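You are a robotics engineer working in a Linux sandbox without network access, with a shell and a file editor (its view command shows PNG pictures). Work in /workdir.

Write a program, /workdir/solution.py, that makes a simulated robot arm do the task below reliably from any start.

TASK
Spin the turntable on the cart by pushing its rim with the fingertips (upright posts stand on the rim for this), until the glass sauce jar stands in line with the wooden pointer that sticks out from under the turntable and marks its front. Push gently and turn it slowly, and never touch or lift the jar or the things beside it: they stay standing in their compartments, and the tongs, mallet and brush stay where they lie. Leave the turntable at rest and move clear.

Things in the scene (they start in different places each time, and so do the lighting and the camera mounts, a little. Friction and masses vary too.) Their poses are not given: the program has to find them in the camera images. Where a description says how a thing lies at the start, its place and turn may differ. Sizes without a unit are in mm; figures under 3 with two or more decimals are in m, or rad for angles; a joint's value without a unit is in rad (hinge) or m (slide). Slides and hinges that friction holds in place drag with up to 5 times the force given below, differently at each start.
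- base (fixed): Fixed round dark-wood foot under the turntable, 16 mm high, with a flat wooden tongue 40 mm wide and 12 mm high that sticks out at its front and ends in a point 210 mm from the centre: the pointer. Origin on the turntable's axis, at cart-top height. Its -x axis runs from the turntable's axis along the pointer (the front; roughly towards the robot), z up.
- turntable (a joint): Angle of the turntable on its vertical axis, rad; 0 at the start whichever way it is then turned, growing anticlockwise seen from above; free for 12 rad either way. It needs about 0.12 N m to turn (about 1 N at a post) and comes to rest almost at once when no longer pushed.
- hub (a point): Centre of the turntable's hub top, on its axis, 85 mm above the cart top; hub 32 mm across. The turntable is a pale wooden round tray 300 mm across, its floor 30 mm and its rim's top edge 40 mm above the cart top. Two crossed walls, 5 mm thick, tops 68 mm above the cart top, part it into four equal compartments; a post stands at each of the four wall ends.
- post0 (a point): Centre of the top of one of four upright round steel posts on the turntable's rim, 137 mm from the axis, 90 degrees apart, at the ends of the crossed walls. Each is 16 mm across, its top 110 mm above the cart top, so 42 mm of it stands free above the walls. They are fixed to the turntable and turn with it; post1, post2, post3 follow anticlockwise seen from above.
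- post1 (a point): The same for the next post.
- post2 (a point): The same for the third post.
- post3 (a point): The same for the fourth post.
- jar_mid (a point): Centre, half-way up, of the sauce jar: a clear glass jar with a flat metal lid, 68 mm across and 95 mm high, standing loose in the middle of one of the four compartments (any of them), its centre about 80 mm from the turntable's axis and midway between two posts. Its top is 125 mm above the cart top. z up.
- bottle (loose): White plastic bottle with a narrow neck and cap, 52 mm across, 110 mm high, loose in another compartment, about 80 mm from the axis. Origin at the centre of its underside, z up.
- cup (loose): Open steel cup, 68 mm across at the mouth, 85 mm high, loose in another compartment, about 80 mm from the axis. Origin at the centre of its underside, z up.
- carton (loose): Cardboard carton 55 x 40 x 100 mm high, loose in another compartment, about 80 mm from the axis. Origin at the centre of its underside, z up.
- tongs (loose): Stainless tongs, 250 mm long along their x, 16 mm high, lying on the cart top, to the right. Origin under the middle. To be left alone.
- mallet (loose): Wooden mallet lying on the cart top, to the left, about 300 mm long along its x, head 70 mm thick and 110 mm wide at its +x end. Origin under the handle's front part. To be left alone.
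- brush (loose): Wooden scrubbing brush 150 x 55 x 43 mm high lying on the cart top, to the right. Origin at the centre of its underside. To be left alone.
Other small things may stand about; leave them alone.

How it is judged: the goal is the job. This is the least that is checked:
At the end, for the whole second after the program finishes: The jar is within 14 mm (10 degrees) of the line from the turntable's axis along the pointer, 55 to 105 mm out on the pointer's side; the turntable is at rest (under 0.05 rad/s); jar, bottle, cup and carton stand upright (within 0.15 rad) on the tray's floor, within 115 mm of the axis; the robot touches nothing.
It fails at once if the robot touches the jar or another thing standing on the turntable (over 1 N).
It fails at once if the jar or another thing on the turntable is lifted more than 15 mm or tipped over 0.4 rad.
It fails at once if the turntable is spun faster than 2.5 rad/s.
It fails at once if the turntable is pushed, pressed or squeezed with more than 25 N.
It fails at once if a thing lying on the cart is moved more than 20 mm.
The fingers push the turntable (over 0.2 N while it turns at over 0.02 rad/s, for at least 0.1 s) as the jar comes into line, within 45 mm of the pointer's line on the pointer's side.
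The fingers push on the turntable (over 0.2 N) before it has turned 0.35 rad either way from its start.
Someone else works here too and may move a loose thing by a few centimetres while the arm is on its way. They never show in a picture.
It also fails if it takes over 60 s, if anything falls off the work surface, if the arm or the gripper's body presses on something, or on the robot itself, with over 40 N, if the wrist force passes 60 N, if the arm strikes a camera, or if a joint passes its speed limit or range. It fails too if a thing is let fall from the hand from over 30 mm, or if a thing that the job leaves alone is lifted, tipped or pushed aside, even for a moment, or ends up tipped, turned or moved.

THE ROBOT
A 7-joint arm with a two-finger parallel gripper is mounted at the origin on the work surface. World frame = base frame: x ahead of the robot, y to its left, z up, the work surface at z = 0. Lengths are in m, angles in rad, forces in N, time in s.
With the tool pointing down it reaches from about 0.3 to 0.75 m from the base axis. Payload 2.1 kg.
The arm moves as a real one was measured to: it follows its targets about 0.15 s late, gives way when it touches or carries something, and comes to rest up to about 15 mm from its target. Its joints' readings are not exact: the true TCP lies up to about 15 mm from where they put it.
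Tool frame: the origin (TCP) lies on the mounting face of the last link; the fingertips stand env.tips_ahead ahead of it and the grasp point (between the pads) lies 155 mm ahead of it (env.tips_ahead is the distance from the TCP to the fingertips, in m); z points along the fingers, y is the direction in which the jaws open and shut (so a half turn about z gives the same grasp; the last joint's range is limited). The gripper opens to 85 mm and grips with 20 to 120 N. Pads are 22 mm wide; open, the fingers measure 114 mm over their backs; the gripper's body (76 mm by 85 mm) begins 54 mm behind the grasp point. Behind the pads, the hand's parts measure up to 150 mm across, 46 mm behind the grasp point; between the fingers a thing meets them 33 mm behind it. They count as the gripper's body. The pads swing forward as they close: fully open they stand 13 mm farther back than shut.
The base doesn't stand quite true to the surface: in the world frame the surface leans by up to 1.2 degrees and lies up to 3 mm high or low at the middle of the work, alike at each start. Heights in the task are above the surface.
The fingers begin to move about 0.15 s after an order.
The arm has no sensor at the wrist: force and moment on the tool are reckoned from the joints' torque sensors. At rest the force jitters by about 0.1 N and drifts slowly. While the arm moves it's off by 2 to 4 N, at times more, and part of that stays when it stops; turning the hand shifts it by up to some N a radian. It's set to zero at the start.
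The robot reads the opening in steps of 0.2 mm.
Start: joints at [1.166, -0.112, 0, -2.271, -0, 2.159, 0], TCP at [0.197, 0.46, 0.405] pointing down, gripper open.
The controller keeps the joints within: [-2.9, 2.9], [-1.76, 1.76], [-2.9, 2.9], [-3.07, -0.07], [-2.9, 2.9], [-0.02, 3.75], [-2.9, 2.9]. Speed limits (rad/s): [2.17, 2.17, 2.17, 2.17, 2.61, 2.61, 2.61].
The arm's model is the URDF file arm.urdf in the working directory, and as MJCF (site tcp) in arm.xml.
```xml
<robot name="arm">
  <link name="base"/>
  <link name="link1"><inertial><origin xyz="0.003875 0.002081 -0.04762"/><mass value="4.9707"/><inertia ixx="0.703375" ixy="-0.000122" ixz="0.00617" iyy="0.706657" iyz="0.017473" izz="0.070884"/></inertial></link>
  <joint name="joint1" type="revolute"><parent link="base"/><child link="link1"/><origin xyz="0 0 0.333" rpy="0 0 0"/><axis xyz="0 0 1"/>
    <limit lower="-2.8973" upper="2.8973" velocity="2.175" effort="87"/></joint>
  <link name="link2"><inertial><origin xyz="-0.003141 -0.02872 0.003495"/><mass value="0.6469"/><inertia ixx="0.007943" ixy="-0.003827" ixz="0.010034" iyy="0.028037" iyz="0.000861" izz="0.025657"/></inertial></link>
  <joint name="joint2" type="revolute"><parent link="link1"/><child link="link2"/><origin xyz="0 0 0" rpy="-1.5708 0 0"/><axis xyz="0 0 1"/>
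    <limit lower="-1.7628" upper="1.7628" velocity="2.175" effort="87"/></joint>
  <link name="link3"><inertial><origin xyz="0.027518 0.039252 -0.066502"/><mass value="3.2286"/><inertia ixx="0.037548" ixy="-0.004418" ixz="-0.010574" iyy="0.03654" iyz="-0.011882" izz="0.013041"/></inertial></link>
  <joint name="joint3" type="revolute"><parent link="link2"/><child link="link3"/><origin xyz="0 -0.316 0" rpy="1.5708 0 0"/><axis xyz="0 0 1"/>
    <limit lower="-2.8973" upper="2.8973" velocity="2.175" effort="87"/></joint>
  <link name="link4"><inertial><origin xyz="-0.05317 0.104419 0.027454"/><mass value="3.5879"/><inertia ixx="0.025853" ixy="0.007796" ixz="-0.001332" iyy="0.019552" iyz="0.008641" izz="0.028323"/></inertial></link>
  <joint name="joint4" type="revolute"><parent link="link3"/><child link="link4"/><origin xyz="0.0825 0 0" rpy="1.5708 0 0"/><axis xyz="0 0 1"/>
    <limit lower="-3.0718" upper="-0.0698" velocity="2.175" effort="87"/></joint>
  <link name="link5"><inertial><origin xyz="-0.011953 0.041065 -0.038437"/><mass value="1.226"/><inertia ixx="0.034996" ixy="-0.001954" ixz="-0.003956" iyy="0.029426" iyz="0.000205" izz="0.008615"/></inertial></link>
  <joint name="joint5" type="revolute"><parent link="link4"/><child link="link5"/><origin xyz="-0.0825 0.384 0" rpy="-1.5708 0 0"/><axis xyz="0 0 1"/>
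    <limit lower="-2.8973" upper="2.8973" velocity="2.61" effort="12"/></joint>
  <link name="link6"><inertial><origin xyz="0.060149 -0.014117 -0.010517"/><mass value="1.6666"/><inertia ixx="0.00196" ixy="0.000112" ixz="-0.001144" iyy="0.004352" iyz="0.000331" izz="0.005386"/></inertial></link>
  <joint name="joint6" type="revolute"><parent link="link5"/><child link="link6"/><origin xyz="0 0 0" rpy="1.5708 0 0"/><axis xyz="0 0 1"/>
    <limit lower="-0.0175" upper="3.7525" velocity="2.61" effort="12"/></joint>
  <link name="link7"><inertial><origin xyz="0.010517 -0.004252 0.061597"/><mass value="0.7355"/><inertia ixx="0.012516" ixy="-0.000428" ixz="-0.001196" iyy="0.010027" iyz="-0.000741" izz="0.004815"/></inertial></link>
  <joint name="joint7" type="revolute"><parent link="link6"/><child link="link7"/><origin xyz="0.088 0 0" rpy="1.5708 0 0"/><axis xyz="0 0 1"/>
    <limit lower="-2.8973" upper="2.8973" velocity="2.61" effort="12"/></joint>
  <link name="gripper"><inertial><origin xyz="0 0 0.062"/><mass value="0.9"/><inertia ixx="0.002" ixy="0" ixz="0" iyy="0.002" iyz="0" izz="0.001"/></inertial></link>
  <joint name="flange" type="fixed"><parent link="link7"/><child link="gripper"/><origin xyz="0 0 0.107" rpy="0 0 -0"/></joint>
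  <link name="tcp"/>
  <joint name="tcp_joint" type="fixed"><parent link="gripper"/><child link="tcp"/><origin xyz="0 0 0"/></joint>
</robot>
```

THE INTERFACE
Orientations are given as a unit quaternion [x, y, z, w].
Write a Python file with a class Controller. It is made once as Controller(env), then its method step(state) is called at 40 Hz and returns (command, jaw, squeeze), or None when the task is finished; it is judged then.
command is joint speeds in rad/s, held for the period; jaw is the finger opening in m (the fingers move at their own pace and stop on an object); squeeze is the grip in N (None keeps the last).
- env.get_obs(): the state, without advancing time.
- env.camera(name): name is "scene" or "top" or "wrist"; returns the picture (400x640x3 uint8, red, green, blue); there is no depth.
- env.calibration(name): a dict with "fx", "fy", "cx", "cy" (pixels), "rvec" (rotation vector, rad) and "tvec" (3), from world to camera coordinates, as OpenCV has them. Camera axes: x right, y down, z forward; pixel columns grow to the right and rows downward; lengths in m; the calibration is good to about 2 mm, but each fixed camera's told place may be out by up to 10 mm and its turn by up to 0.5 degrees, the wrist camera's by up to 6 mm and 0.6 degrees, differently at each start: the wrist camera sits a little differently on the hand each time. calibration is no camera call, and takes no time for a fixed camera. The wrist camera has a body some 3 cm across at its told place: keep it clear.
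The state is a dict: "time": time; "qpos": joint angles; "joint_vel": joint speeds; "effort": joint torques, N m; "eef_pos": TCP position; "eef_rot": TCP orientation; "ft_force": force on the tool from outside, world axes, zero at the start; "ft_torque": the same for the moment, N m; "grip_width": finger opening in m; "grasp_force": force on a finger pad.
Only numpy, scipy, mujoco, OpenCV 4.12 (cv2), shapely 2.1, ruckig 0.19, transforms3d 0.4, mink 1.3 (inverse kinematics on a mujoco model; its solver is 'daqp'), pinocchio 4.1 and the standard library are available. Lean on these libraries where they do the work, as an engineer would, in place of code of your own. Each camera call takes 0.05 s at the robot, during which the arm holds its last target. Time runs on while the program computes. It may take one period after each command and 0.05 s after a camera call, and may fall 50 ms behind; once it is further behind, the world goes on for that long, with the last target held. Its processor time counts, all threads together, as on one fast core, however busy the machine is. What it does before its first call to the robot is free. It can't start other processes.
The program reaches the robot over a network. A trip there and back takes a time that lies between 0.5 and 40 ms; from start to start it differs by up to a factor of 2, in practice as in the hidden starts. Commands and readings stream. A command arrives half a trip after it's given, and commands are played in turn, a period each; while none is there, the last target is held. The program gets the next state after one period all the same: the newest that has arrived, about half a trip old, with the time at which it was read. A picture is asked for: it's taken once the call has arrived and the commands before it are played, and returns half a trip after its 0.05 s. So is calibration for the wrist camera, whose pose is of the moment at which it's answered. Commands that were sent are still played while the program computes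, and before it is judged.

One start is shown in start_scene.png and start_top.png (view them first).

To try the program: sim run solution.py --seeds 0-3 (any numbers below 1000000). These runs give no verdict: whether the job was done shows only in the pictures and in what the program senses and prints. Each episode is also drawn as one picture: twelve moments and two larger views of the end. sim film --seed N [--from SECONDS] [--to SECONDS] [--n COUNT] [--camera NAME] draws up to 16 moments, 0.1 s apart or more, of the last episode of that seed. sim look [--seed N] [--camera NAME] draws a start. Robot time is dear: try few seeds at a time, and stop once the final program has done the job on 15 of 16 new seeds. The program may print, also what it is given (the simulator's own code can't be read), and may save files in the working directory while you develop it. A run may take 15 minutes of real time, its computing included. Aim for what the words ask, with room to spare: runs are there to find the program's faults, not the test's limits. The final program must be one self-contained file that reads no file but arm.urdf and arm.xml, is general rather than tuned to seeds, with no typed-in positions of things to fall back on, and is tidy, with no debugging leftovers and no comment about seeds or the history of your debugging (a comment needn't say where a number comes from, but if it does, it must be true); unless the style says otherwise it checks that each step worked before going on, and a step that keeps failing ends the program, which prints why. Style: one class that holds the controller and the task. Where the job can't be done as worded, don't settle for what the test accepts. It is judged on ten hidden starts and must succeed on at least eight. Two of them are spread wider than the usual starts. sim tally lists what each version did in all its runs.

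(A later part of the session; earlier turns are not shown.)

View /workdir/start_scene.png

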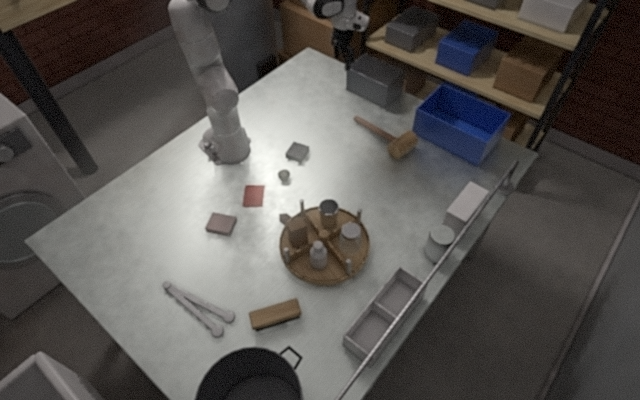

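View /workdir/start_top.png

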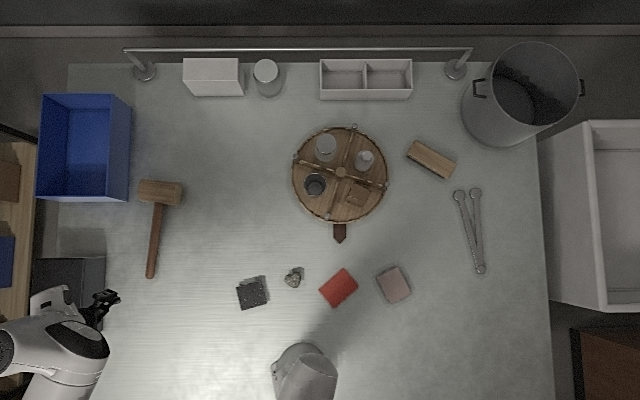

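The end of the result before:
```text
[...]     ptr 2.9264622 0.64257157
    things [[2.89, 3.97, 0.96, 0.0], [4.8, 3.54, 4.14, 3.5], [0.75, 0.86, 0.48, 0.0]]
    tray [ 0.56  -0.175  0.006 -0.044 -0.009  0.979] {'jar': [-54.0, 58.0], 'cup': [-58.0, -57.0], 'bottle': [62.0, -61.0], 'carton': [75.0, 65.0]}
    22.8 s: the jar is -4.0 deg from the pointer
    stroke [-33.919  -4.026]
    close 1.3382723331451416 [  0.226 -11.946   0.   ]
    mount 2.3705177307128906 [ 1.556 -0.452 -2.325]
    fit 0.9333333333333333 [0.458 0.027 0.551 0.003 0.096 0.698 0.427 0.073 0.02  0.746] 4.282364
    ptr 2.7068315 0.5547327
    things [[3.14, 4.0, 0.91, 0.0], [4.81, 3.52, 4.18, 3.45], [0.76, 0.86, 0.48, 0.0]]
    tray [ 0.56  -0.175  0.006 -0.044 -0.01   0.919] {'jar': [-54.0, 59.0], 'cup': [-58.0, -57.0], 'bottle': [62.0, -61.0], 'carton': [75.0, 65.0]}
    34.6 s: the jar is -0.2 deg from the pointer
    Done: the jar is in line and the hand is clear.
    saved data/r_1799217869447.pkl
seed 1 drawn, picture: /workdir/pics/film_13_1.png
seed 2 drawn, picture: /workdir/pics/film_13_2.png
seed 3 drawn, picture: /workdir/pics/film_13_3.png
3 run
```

```bash
cd /workdir; cat > dev/lg.py <<'E'
import pickle,glob,numpy as np,sys,cv2
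np.set_printoptions(precision=3,suppress=True,linewidth=190)
fs=sorted(glob.glob('data/r_*'))
rec,log=pickle.load(open(fs[int(sys.argv[1])],'rb'))
for i in range(8,len(log),int(sys.argv[2])):
    v=(log[i][7]-log[i-2][7])/(log[i][0]-log[i-2][0])
    print('%.2f'%log[i][0],log[i][1],((log[i][2]-log[i-8][1])*1000).round(0),log[i][3].round(1),v.round(1),log[i][7][[2,4]].round(2),'%.4f'%log[i][5])
ims=[]
for f in fs[-3:]:
    rec,log=pickle.load(open(f,'rb')); ims+=[r['im'][...,::-1] for r in rec if r['name']=='wrist' and r['st']['grip_width']<.06]
cv2.imwrite('/tmp/a.png',np.vstack([np.hstack(ims[:2]),np.hstack(ims[2:4])]))
E
python dev/lg.py 2 8 | head -120
```

View /tmp/a.png

View /workdir/pics/film_13_3.png

```text
0.31 [ 0.201  0.453  0.234  1.154 -0.003] [-0.  0. -0.  0. -0.] [-0.   0.1  0.1] [ 0. -0.  0. -0. -0.  0. -0.] [0. 0.] 0.0849
0.51 [ 0.219  0.424  0.238  1.103 -0.009] [ 1.  3. -2.  0. -1.] [-1.9  0.1  0.1] [-0.1 -0.  -0.  -0.  -0.   0.  -0. ] [-0.  0.] 0.0849
0.71 [ 0.25   0.373  0.244  1.012 -0.02 ] [  8.   4.  -5. -15.  -3.] [-0.5  0.3 -2. ] [-0.4 -0.3 -0.  -0.3 -0.  -0.1 -0.1] [-0.01  0.  ] 0.0849
0.91 [ 0.287  0.314  0.251  0.907 -0.032] [ 10.  -1.  -2. -16.  -6.] [-0.4  0.  -2. ] [-0.7 -0.5 -0.  -0.4 -0.  -0.2 -0.2] [-0.01 -0.  ] 0.0849
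1.11 [ 0.324  0.255  0.257  0.801 -0.045] [ 5. -5.  2. -9.  4.] [ 0.6 -0.6 -1.1] [-0.7 -0.4  0.  -0.3 -0.  -0.2 -0.2] [-0.02 -0.  ] 0.0849
1.31 [ 0.361  0.196  0.264  0.696 -0.057] [-0. -3.  2. -3. 15.] [ 0.4  0.1 -1.4] [-0.8 -0.2  0.  -0.1 -0.  -0.1 -0.3] [-0.02 -0.01] 0.0849
1.51 [ 0.397  0.136  0.271  0.59  -0.07 ] [-2. -2. -2. -1. 23.] [-0.4 -1.7 -1.6] [-0.8  0.   0.   0.1 -0.  -0.1 -0.3] [-0.01 -0.01] 0.0849
1.71 [ 0.434  0.077  0.278  0.485 -0.082] [-4. -1.  2.  0. 31.] [-1.  -1.4 -1.3] [-0.8  0.2  0.   0.3 -0.  -0.2 -0.2] [-0.01 -0.02] 0.0849
1.91 [ 0.471  0.018  0.285  0.38  -0.095] [-3.  2.  3.  2. 28.] [-0.7 -0.8 -1.3] [-0.7  0.5  0.   0.5 -0.  -0.2 -0.2] [-0.   -0.02] 0.0849
2.11 [ 0.508 -0.041  0.292  0.274 -0.107] [ 0.  3. -1.  2. 15.] [-0.8 -1.4 -1.3] [-0.7  0.6  0.   0.7 -0.  -0.2 -0.1] [ 0.   -0.03] 0.0849
2.31 [ 0.544 -0.1    0.299  0.169 -0.12 ] [ 2.  3. -3.  2.  5.] [-0.1 -1.7 -1.9] [-0.6  0.7  0.   0.9 -0.  -0.3 -0. ] [ 0.   -0.03] 0.0849
2.51 [ 0.577 -0.154  0.305  0.073 -0.131] [ 1.  3. -3.  5.  5.] [-0.3 -1.8 -1.6] [-0.5  0.7  0.   1.  -0.  -0.3 -0. ] [ 0.   -0.04] 0.0849
2.71 [ 0.597 -0.186  0.309  0.016 -0.138] [-0.  3. -3. 20.  6.] [-0.1 -2.7 -1.9] [-0.3  0.7  0.   1.  -0.  -0.4 -0. ] [ 0.   -0.04] 0.0849
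2.91 [ 0.603 -0.195  0.31   0.    -0.14 ] [ 1.  5. -5. 31. -2.] [ 0.7 -3.4 -1.7] [-0.1  0.5  0.   0.7  0.  -0.3  0.1] [ 0.   -0.04] 0.0849
3.11 [ 0.603 -0.195  0.31   0.    -0.14 ] [  3.   7.  -5.  19. -10.] [ 0.9 -2.1 -2.5] [-0.   0.1  0.   0.2  0.  -0.1  0.1] [ 0.01 -0.04] 0.0849
3.31 [ 0.603 -0.195  0.31   0.    -0.14 ] [  3.   6.  -1.   5. -10.] [ 0.1 -2.4 -1.6] [-0. -0.  0.  0. -0. -0.  0.] [ 0.01 -0.04] 0.0849
3.51 [ 0.603 -0.195  0.31  -0.    -0.14 ] [  2.   2.  -1.  -1. -10.] [ 0.4 -2.5 -1.6] [-0.  0.  0. -0. -0.  0.  0.] [ 0.01 -0.04] 0.0849
3.95 [ 0.603 -0.192  0.308 -0.031 -0.133] [  2.   1.  -1.  -4. -10.] [ 0.  -1.9 -1.8] [-0. -0.  0.  0.  0.  0.  0.] [ 0.01 -0.04] 0.0794
4.15 [ 0.601 -0.177  0.298 -0.167 -0.101] [  1.  -1.   1.  -7. -21.] [ 0.1 -3.2 -1. ] [-0.  -0.   0.  -0.1 -0.   0.   0.3] [ 0.01 -0.04] 0.0512
4.35 [ 0.598 -0.151  0.28  -0.409 -0.045] [  1.  -2.  -0.   4. -33.] [-0.6 -4.2 -0.5] [ 0.1 -0.3  0.  -0.6  0.1  0.5  0.9] [ 0.01 -0.03] 0.0439
4.55 [ 0.595 -0.121  0.259 -0.688  0.02 ] [  4.   2.  -3.  21. -25.] [ 0.6 -3.4 -0.7] [ 0.2 -0.5 -0.  -1.   0.1  0.9  1.5] [ 0.01 -0.01] 0.0439
4.75 [ 0.592 -0.091  0.238 -0.968  0.085] [ -1.   7.  -3.  29. -17.] [-0.2 -3.3 -1.8] [ 0.3 -0.4  0.  -1.  -0.   0.8  1.7] [ 0.01 -0.01] 0.0439
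4.95 [ 0.588 -0.061  0.217 -1.248  0.15 ] [ -5.   7.   2.  59. -11.] [-1.9 -4.1 -1. ] [ 0.3 -0.2 -0.  -0.6 -0.4  0.6  1.7] [ 0.01 -0.06] 0.0439
5.15 [ 0.585 -0.033  0.198 -1.508  0.21 ] [ -8.   6.   3. 131. -11.] [-1.2 -3.7 -1.4] [ 0.4  0.  -0.  -0.2 -0.5  0.1  1.7] [ 0.01 -0.16] 0.0439
5.35 [ 0.584 -0.016  0.186 -1.67   0.248] [ -7.   5.   4. 173. -13.] [-1.6 -2.9 -1. ] [ 0.3  0.2 -0.1  0.  -0.4 -0.   1.7] [ 0.   -0.25] 0.0439
5.55 [ 0.583 -0.01   0.182 -1.722  0.26 ] [ -0.  -1.   0.  62. -17.] [-1.4 -2.6 -1. ] [ 0.1  0.3 -0.   0.2 -0.1 -0.2  1.6] [-0.01 -0.29] 0.0439
5.75 [ 0.583 -0.01   0.181 -1.723  0.26 ] [  4.  -6.  -0. -25. -11.] [-1.  -2.9 -0.2] [ 0.   0.1 -0.   0.2 -0.  -0.2  0.3] [-0.01 -0.3 ] 0.0439
5.95 [ 0.582 -0.015  0.164 -1.723  0.26 ] [  3.  -6.   1. -40.  -2.] [-1.  -3.  -0.3] [ 0.   0.  -0.   0.  -0.  -0.1  0. ] [-0.01 -0.3 ] 0.0439
6.15 [ 0.582 -0.022  0.141 -1.723  0.26 ] [ -1.  -3.   2. -30.  10.] [-1.5 -1.8  1. ] [-0.   0.2 -0.  -0.  -0.1 -0.   0. ] [-0.01 -0.31] 0.0439
6.35 [ 0.581 -0.026  0.13  -1.723  0.26 ] [ -3.  -2.  -1. -17.  23.] [-1.9 -2.1 -1.1] [-0.1  0.2 -0.  -0.1 -0.1  0.3 -0. ] [-0.01 -0.32] 0.0439
6.55 [ 0.581 -0.026  0.129 -1.723  0.26 ] [  0.  -2.  -1. -15.  17.] [-2.8 -2.5  0.2] [-0.   0.   0.  -0.  -0.   0.2  0. ] [-0.01 -0.33] 0.0439
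6.75 [ 0.581 -0.026  0.129 -1.723  0.26 ] [  4.  -1.  -0. -14.  10.] [-2.1 -2.1  0.7] [ 0.  -0.   0.  -0.  -0.   0.1 -0. ] [-0.01 -0.33] 0.0439
6.95 [ 0.581 -0.026  0.129 -1.723  0.26 ] [  3.  -0.  -0. -13.   6.] [-2.6 -2.4 -0. ] [-0.  -0.   0.  -0.1 -0.   0.  -0. ] [-0.01 -0.33] 0.0439
7.15 [ 0.581 -0.026  0.129 -1.723  0.26 ] [  1.  -0.   0. -12.   3.] [-2.  -3.2 -0.2] [-0. -0.  0. -0. -0.  0. -0.] [-0.   -0.33] 0.0439
7.41 [ 0.582 -0.026  0.129 -1.723  0.26 ] [-0. -0.  0. -7.  1.] [-2.  -3.1 -0.4] [-0. -0.  0. -0.  0.  0. -0.] [-0.   -0.33] 0.0439
7.61 [ 0.587 -0.021  0.129 -1.723  0.26 ] [-1.  0.  0. -3.  0.] [-1.9 -3.8 -0.3] [-0. -0.  0.  0. -0.  0. -0.] [ 0.   -0.33] 0.0439
7.81 [ 0.587 -0.02   0.129 -1.723  0.26 ] [-5. -0.  1.  3. -3.] [-2.  -3.1 -0.7] [-0. -0.  0.  0. -0.  0. -0.] [ 0.01 -0.33] 0.0439
8.01 [ 0.587 -0.02   0.129 -1.723  0.26 ] [-4. -0.  2.  3. -3.] [-2.  -3.2 -0.9] [ 0.  0. -0.  0.  0. -0.  0.] [ 0.01 -0.33] 0.0439
8.21 [ 0.587 -0.02   0.129 -1.723  0.26 ] [-2. -0.  3.  2. -4.] [-2.5 -3.4 -1.1] [ 0.  0. -0.  0.  0.  0.  0.] [ 0.01 -0.33] 0.0439
8.41 [ 0.587 -0.02   0.129 -1.723  0.26 ] [-0. -0.  1.  2. -4.] [-2.  -3.7 -0.7] [ 0.   0.1 -0.   0.   0.   0.   0. ] [ 0.01 -0.33] 0.0439
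8.61 [ 0.587 -0.02   0.129 -1.723  0.26 ] [ 2. -0. -1.  3. -4.] [-2.1 -3.  -1.5] [-0.  0. -0.  0.  0.  0.  0.] [ 0.01 -0.33] 0.0439
8.81 [ 0.587 -0.022  0.125 -1.723  0.26 ] [ 3. -0. -1.  3. -4.] [-2.3 -2.6 -1.1] [ 0.  0. -0.  0.  0. -0. -0.] [ 0.01 -0.33] 0.0439
9.01 [ 0.587 -0.025  0.113 -1.723  0.26 ] [ 2.  0. -0.  3. -2.] [-1.3 -2.3 -0.3] [-0.   0.1 -0.  -0.  -0.   0.  -0. ] [ 0.01 -0.33] 0.0439
9.21 [ 0.586 -0.029  0.102 -1.723  0.26 ] [-3. -0. -1.  2.  4.] [-2.6 -2.8 -0.3] [ 0.   0.1 -0.  -0.  -0.  -0.  -0. ] [ 0.   -0.33] 0.0439
9.41 [ 0.586 -0.032  0.09  -1.723  0.26 ] [-3.  0. -0.  1.  4.] [-2.4 -2.9 -1. ] [-0.   0.1 -0.  -0.   0.   0.1 -0. ] [-0.01 -0.33] 0.0439
9.61 [ 0.586 -0.033  0.086 -1.723  0.26 ] [0. 1. 1. 4. 2.] [-2.  -2.8 -0.3] [-0.   0.1 -0.  -0.  -0.   0.1 -0. ] [-0.01 -0.34] 0.0439
9.81 [ 0.583 -0.033  0.086 -1.723  0.26 ] [ 2.  0. -0.  8.  2.] [-2.  -2.7 -0. ] [-0.   0.  -0.  -0.  -0.   0.1 -0. ] [-0.01 -0.35] 0.0439
10.01 [ 0.578 -0.032  0.086 -1.723  0.26 ] [ 4. -0. -3. 13.  2.] [-1.5 -2.6  0.5] [-0.  -0.  -0.  -0.1 -0.   0.1  0. ] [-0.01 -0.35] 0.0439
10.21 [ 0.573 -0.031  0.086 -1.723  0.26 ] [ 4. -1. -4. 15.  2.] [-1.4 -2.9 -0.7] [ 0.  -0.1  0.  -0.1 -0.   0.   0. ] [-0.01 -0.36] 0.0439
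10.41 [ 0.572 -0.031  0.086 -1.723  0.26 ] [ 2. -1. -1.  9.  2.] [-2.1 -2.6 -1.9] [-0.  -0.1  0.  -0.1 -0.   0.   0.1] [-0.01 -0.36] 0.0439
10.61 [ 0.571 -0.031  0.086 -1.714  0.26 ] [-1. -0.  1.  4.  0.] [-2.2 -2.4 -1.1] [-0. -0.  0. -0. -0.  0.  0.] [-0.   -0.36] 0.0439
10.81 [ 0.567 -0.031  0.086 -1.684  0.26 ] [ 0. -0.  1. -2. -0.] [-1.1 -3.1 -0.6] [-0.  -0.   0.  -0.  -0.   0.1 -0. ] [-0.   -0.37] 0.0439
11.01 [ 0.56  -0.031  0.086 -1.635  0.26 ] [  4.  -0.   0. -19.   2.] [ 1.6 -3.2 -0.2] [-0.  -0.   0.  -0.1 -0.1  0.1  0. ] [-0.   -0.38] 0.0439
11.21 [ 0.551 -0.032  0.086 -1.569  0.26 ] [  4.   0.   0. -31.   4.] [ 1.9 -3.3  1.1] [-0.  -0.1  0.  -0.2 -0.1  0.1 -0.2] [ 0.  -0.4] 0.0439
11.41 [ 0.542 -0.033  0.086 -1.499  0.26 ] [  2.   1.   0. -22.   2.] [ 1.2 -2.5  0.7] [-0.  -0.2  0.  -0.3 -0.1  0.2 -0.3] [ 0.   -0.41] 0.0439
11.61 [ 0.533 -0.035  0.086 -1.429  0.26 ] [ -0.   1.   0. -10.  -1.] [ 1.3 -1.5  0.7] [-0.  -0.2 -0.  -0.3 -0.1  0.2 -0.3] [ 0.   -0.42] 0.0439
11.81 [ 0.523 -0.038  0.086 -1.359  0.26 ] [-1.  1. -0. -2. -2.] [ 1.  -1.9  0.2] [-0.  -0.1  0.  -0.3 -0.1  0.2 -0.3] [ 0.   -0.44] 0.0439
12.01 [ 0.515 -0.041  0.086 -1.289  0.26 ] [-1.  1. -0.  2. -2.] [ 1.5 -0.7  0.3] [-0.1 -0.1 -0.  -0.2 -0.1  0.2 -0.3] [ 0.   -0.46] 0.0439
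12.21 [ 0.506 -0.045  0.086 -1.219  0.26 ] [-1.  2. -1.  3. -2.] [ 1.2 -0.2  0.4] [-0.1 -0.1  0.  -0.2 -0.1  0.2 -0.3] [ 0.   -0.48] 0.0439
12.41 [ 0.498 -0.049  0.086 -1.149  0.26 ] [-1.  1. -1.  2. -2.] [ 1.2 -0.9  0.8] [-0.1 -0.1 -0.  -0.2 -0.1  0.2 -0.3] [ 0.  -0.5] 0.0439
12.61 [ 0.49  -0.054  0.086 -1.079  0.26 ] [-1.  1. -1.  2. -2.] [ 1.7  0.4 -1.4] [-0.1 -0.1 -0.  -0.2 -0.1  0.2 -0.3] [ 0.   -0.51] 0.0439
12.81 [ 0.482 -0.06   0.087 -1.009  0.26 ] [-1.  1. -1.  1. -2.] [0.2 0.2 0.2] [-0.1 -0.1  0.  -0.2 -0.1  0.2 -0.4] [ 0.   -0.53] 0.0439
13.01 [ 0.475 -0.066  0.087 -0.939  0.26 ] [-1.  1. -1.  1. -3.] [ 0.9  0.2 -2.2] [-0.1 -0.1  0.  -0.2 -0.   0.2 -0.4] [ 0.   -0.53] 0.0439
13.21 [ 0.468 -0.073  0.087 -0.869  0.26 ] [-1.  0. -1.  1. -3.] [ 1.1  0.4 -2. ] [-0.1 -0.1 -0.  -0.2 -0.   0.2 -0.4] [ 0.   -0.54] 0.0439
13.41 [ 0.462 -0.08   0.087 -0.799  0.26 ] [-1. -0. -1.  1. -2.] [ 1.4  0.1 -2.8] [-0.1 -0.1  0.  -0.2  0.   0.2 -0.5] [ 0.   -0.54] 0.0439
13.61 [ 0.456 -0.087  0.088 -0.729  0.26 ] [-1. -1. -1.  5.  2.] [ 1.7  0.2 -3.7] [-0.1 -0.1  0.  -0.1 -0.   0.2 -0.5] [ 0.   -0.54] 0.0439
13.81 [ 0.451 -0.095  0.088 -0.659  0.26 ] [-0. -1. -0.  9.  6.] [ 0.8  0.  -2. ] [-0.1 -0.1 -0.  -0.1  0.1  0.2 -0.6] [ 0.   -0.53] 0.0439
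14.01 [ 0.446 -0.103  0.088 -0.589  0.26 ] [-0. -1. -0.  7.  4.] [ 1.8  0.1 -2.6] [-0.1 -0.1 -0.  -0.1  0.3  0.1 -0.7] [ 0.   -0.49] 0.0439
14.21 [ 0.442 -0.111  0.088 -0.519  0.26 ] [ 0. -1.  0.  3.  1.] [ 1.9  0.2 -2.3] [-0.1 -0.   0.  -0.1  0.4  0.1 -0.8] [ 0.   -0.42] 0.0439
14.41 [ 0.439 -0.12   0.089 -0.449  0.26 ] [ 0. -1.  1. -1.  1.] [ 2.3 -1.1 -2.9] [-0.1 -0.   0.  -0.1  0.4  0.1 -0.8] [ 0.   -0.34] 0.0439
14.61 [ 0.436 -0.129  0.089 -0.379  0.26 ] [ 0. -1.  1. -2.  1.] [ 0.9  0.2 -2.7] [-0.1 -0.   0.  -0.1  0.5  0.1 -0.9] [ 0.   -0.24] 0.0439
14.81 [ 0.434 -0.138  0.089 -0.309  0.26 ] [ 0. -0.  1. -2.  2.] [ 2.1 -0.7 -2.6] [-0.  -0.   0.  -0.   0.6  0.  -1. ] [ 0.   -0.12] 0.0439
15.01 [ 0.432 -0.148  0.09  -0.239  0.26 ] [ 0. -0.  1. -2.  2.] [ 1.8 -0.4 -1.8] [-0.  -0.   0.  -0.   0.6  0.  -1. ] [0. 0.] 0.0439
15.21 [ 0.431 -0.157  0.09  -0.169  0.26 ] [-1.  0.  1. -1.  5.] [ 2.2 -0.2 -0.2] [-0.  -0.  -0.   0.   0.6 -0.  -1. ] [0.   0.13] 0.0439
15.41 [ 0.431 -0.166  0.091 -0.099  0.26 ] [-3.  0.  1.  1. 12.] [ 2.4  0.  -2.2] [-0.1  0.  -0.   0.   0.5 -0.  -0.9] [0.   0.23] 0.0439
15.61 [ 0.431 -0.176  0.091 -0.029  0.26 ] [-4. -1.  3.  3. 20.] [ 0.9  1.1 -2. ] [-0.1  0.   0.   0.1  0.4 -0.1 -0.8] [0.   0.32] 0.0439
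15.81 [ 0.432 -0.185  0.091  0.041  0.26 ] [-4.  1.  3.  4. 11.] [0.1 0.7 0.7] [-0.1  0.1 -0.   0.2  0.3 -0.2 -0.7] [0.   0.39] 0.0439
16.01 [ 0.434 -0.194  0.092  0.111  0.26 ] [-3.  1.  2.  3.  2.] [-1.4  0.5 -0.4] [-0.1  0.1 -0.   0.2  0.2 -0.2 -0.7] [0.   0.44] 0.0439
16.21 [ 0.436 -0.203  0.092  0.181  0.26 ] [-2.  0.  1.  2.  0.] [-2.2  0.7  0.6] [-0.1  0.1  0.   0.2  0.1 -0.2 -0.6] [-0.    0.47] 0.0439
16.41 [ 0.439 -0.212  0.092  0.251  0.26 ] [-0.  0.  1.  1. -0.] [-2.5  0.4  0.8] [-0.1  0.1  0.   0.2  0.1 -0.2 -0.5] [-0.    0.49] 0.0439
16.61 [ 0.443 -0.221  0.093  0.321  0.26 ] [ 0. -0.  0.  0. -0.] [-2.2  1.6 -0.5] [-0.1  0.1  0.   0.2  0.  -0.2 -0.5] [-0.   0.5] 0.0439
16.81 [ 0.447 -0.229  0.093  0.391  0.26 ] [ 0. -0. -0. -0. -0.] [-2.8  0.5 -1. ] [-0.1  0.1  0.   0.2  0.  -0.2 -0.4] [-0.   0.5] 0.0439
17.01 [ 0.452 -0.238  0.094  0.461  0.26 ] [ 0.  0. -0. -1.  1.] [-1.8  1.8 -0.1] [-0.1  0.1 -0.   0.2  0.  -0.2 -0.4] [-0.   0.5] 0.0439
17.21 [ 0.457 -0.245  0.094  0.531  0.26 ] [ 0.  1. -1. -3.  4.] [-1.4  1.8 -0.5] [-0.1  0.1 -0.   0.2 -0.  -0.2 -0.4] [-0.   0.5] 0.0439
17.41 [ 0.463 -0.253  0.094  0.601  0.26 ] [ 0.  1. -1. -6.  9.] [-3.6  1.7 -0.7] [-0.1  0.1 -0.   0.2  0.  -0.2 -0.4] [-0.   0.5] 0.0439
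17.61 [ 0.469 -0.26   0.095  0.671  0.26 ] [ 0.  1. -1. -7. 10.] [-2.1  0.9 -2. ] [-0.1  0.1  0.   0.2 -0.1 -0.2 -0.3] [-0.    0.49] 0.0439
17.81 [ 0.476 -0.266  0.095  0.741  0.26 ] [ 1.  1. -1. -4.  5.] [-1.6  1.5 -2.2] [-0.1  0.1  0.   0.2 -0.1 -0.2 -0.3] [-0.    0.47] 0.0439
18.01 [ 0.483 -0.272  0.095  0.809  0.26 ] [ 1.  1. -1. -3.  2.] [-1.7  1.8 -2.8] [-0.   0.1 -0.   0.2 -0.1 -0.2 -0.3] [-0.    0.45] 0.0439
18.21 [ 0.489 -0.276  0.095  0.86   0.26 ] [ 0.  1. -0. -3.  1.] [-0.2  0.6 -1.8] [-0.   0.1 -0.   0.2 -0.1 -0.2 -0.2] [-0.    0.43] 0.0439
18.41 [ 0.492 -0.278  0.096  0.891  0.26 ] [ 0.  1. -0. -2.  1.] [-0.1  0.7 -1.9] [-0.   0.1 -0.   0.2 -0.1 -0.1 -0.2] [-0.    0.42] 0.0439
18.61 [ 0.493 -0.279  0.096  0.903  0.26 ] [ 0.  1. -0. -0.  1.] [-0.3  1.8 -1.7] [-0.   0.1  0.   0.1 -0.  -0.1 -0.1] [-0.    0.41] 0.0439
18.81 [ 0.493 -0.279  0.096  0.903  0.26 ] [ 0.  0. -0.  2.  1.] [-0.6  2.6 -1.7] [-0.  0. -0.  0. -0. -0. -0.] [-0.   0.4] 0.0439
19.01 [ 0.493 -0.279  0.096  0.903  0.26 ] [-0.  0. -0.  3.  1.] [-0.7  2.8 -1.5] [-0. -0.  0. -0. -0.  0. -0.] [-0.   0.4] 0.0439
19.21 [ 0.493 -0.279  0.096  0.903  0.26 ] [-0.  0. -0.  3.  1.] [-0.6  2.8 -1.5] [-0. -0. -0. -0. -0.  0.  0.] [-0.   0.4] 0.0439
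19.41 [ 0.49  -0.276  0.095  0.903  0.26 ] [-0.  0. -0.  3.  1.] [-0.6  2.8 -1.5] [-0.  0.  0.  0. -0.  0.  0.] [-0.   0.4] 0.0439
19.61 [ 0.483 -0.271  0.095  0.903  0.26 ] [ 3. -3. -0.  3.  1.] [ 0.5 -0.2 -1. ] [-0.  0. -0. -0. -0.  0. -0.] [-0.   0.4] 0.0439
19.81 [ 0.482 -0.271  0.096  0.903  0.26 ] [ 6. -7. -3.  1. -0.] [ 0.8 -0.6 -0.9] [-0.  -0.   0.  -0.1 -0.   0.  -0. ] [-0.   0.4] 0.0439
20.01 [ 0.479 -0.275  0.115  0.903  0.26 ] [ 3. -5. -2.  1.  0.] [ 0.7  0.4 -0.9] [-0.  -0.1  0.  -0.1  0.  -0.   0. ] [-0.   0.4] 0.0439
20.21 [ 0.474 -0.281  0.144  0.903  0.26 ] [ 6. -5.  0. 10.  0.] [-0.7 -1.1 -1.1] [-0.1 -0.3  0.  -0.  -0.1 -0.2 -0. ] [-0.   0.4] 0.0439
20.41 [ 0.47  -0.287  0.172  0.903  0.26 ] [ 2. -3.  5. 22.  5.] [ 0.3 -0.3 -1.7] [-0.1 -0.4 -0.  -0.  -0.1 -0.4 -0. ] [-0.    0.37] 0.0439
20.61 [ 0.467 -0.29   0.19   0.903  0.26 ] [-3.  1.  3. 22.  4.] [ 0.8 -1.3 -0.2] [-0.1 -0.3  0.   0.  -0.1 -0.3  0.1] [-0.    0.35] 0.0439
20.81 [ 0.467 -0.291  0.192  0.902  0.259] [-5.  4. -1. 12.  1.] [-0.5 -1.1 -0.6] [-0.  -0.1  0.   0.  -0.  -0.1  0.1] [-0.    0.34] 0.0439
21.01 [ 0.475 -0.286  0.199  0.849  0.236] [-5.  4. -1.  0. -3.] [-0.  -0.7 -2. ] [-0.   0.   0.   0.  -0.  -0.   0.1] [-0.    0.33] 0.0571
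21.21 [ 0.501 -0.27   0.222  0.685  0.163] [-2.  1.  1. -6. -3.] [-1.9 -2.4 -1.6] [ 0.2  0.   0.   0.2 -0.3 -0.   0.9] [0.01 0.3 ] 0.0841
21.41 [ 0.541 -0.246  0.257  0.427  0.049] [ 6.  6.  3. 30. -2.] [ 0.4 -2.9 -2.1] [ 0.5  0.   0.   0.4 -0.7 -0.2  1.7] [0.01 0.19] 0.0849
21.61 [ 0.58  -0.222  0.291  0.181 -0.06 ] [  2.  12.   9. 142.  12.] [-0.9 -0.9 -1. ] [ 0.5  0.3 -0.   1.  -0.6 -0.9  1.7] [0.01 0.05] 0.0849
21.81 [ 0.602 -0.209  0.311  0.038 -0.123] [ -5.   4.   6. 156.  24.] [ 1.1 -0.6  0.3] [ 0.3  0.7 -0.   1.3 -0.2 -1.   1.6] [ 0.01 -0.03] 0.0849
22.01 [ 0.608 -0.205  0.316  0.    -0.14 ] [-6. -9. -9. 18.  5.] [ 0.7 -2.3 -1.5] [ 0.1  0.7 -0.   1.  -0.  -0.7  1.2] [ 0.   -0.05] 0.0849
22.21 [ 0.608 -0.205  0.316  0.    -0.14 ] [ -2.  -9. -15. -34. -23.] [ 0.2 -2.9 -1.3] [ 0.1  0.2 -0.   0.3  0.  -0.3  0.2] [-0.   -0.05] 0.0849
22.41 [ 0.608 -0.205  0.316  0.    -0.14 ] [ -1.  -6. -10. -38. -27.] [-0.4 -1.9 -1.2] [ 0.   0.   0.   0.1  0.  -0.1 -0. ] [-0.   -0.05] 0.0849
22.61 [ 0.608 -0.205  0.316  0.    -0.14 ] [  2.  -4.  -4. -34. -18.] [-0.1 -2.8 -1.7] [ 0. -0.  0.  0. -0. -0. -0.] [-0.   -0.05] 0.0849
22.81 [ 0.608 -0.205  0.316 -0.    -0.14 ] [  3.  -3.   0. -33. -12.] [ 0.1 -1.8 -1.6] [ 0. -0.  0.  0.  0. -0. -0.] [-0.   -0.05] 0.0849
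23.23 [ 0.602 -0.201  0.312 -0.018 -0.128] [  2.  -2.   1. -25. -12.] [ 1.6 -1.5 -1. ] [-0. -0. -0. -0.  0. -0. -0.] [-0.   -0.05] 0.0794
23.43 [ 0.579 -0.184  0.294 -0.095 -0.076] [ -2.  -2.  -0.  -4. -34.] [ 1.2 -3.  -1.3] [ 0.  -0.3 -0.  -0.5  0.   0.3 -0. ] [-0.   -0.05] 0.0512
23.63 [ 0.536 -0.155  0.263 -0.234  0.018] [  5.  -4.  -1.  31. -37.] [ 1.9 -2.9 -1.7] [ 0.  -0.8  0.  -1.4  0.1  1.   0.5] [-0.   -0.03] 0.0439
23.83 [ 0.487 -0.121  0.228 -0.393  0.125] [32. -9. 35. 34. 43.] [ 1.5 -2.8  0.3] [ 0.2 -1.3  0.  -1.6  0.   1.4  1. ] [-0.   -0.01] 0.0439
24.03 [ 0.448 -0.093  0.199 -0.519  0.211] [34. -2. 54. 15. 77.] [ 2.4 -2.6  3.9] [ 0.2 -1.1  0.  -2.1 -0.1  1.3  1.2] [ 0.   -0.01] 0.0439
24.23 [ 0.429 -0.08   0.185 -0.582  0.254] [-10.   6. -10.   4. -10.] [-3.7 -1.7 -5.2] [ 0.2 -0.4  0.  -1.5 -0.6  1.1  1.3] [ 0.  -0.1] 0.0439
24.43 [ 0.426 -0.078  0.183 -0.592  0.26 ] [-8.  3. -5. -6.  8.] [-1.1 -2.1 -1.9] [ 0.1 -0.3 -0.  -0.2 -0.3  0.1  0.5] [ 0.   -0.19] 0.0439
24.63 [ 0.427 -0.079  0.178 -0.592  0.26 ] [ -1.  -0.   9. -18.  31.] [-0.3 -2.9 -0.5] [ 0.  -0.   0.   0.  -0.1 -0.   0.1] [ 0.   -0.21] 0.0439
```

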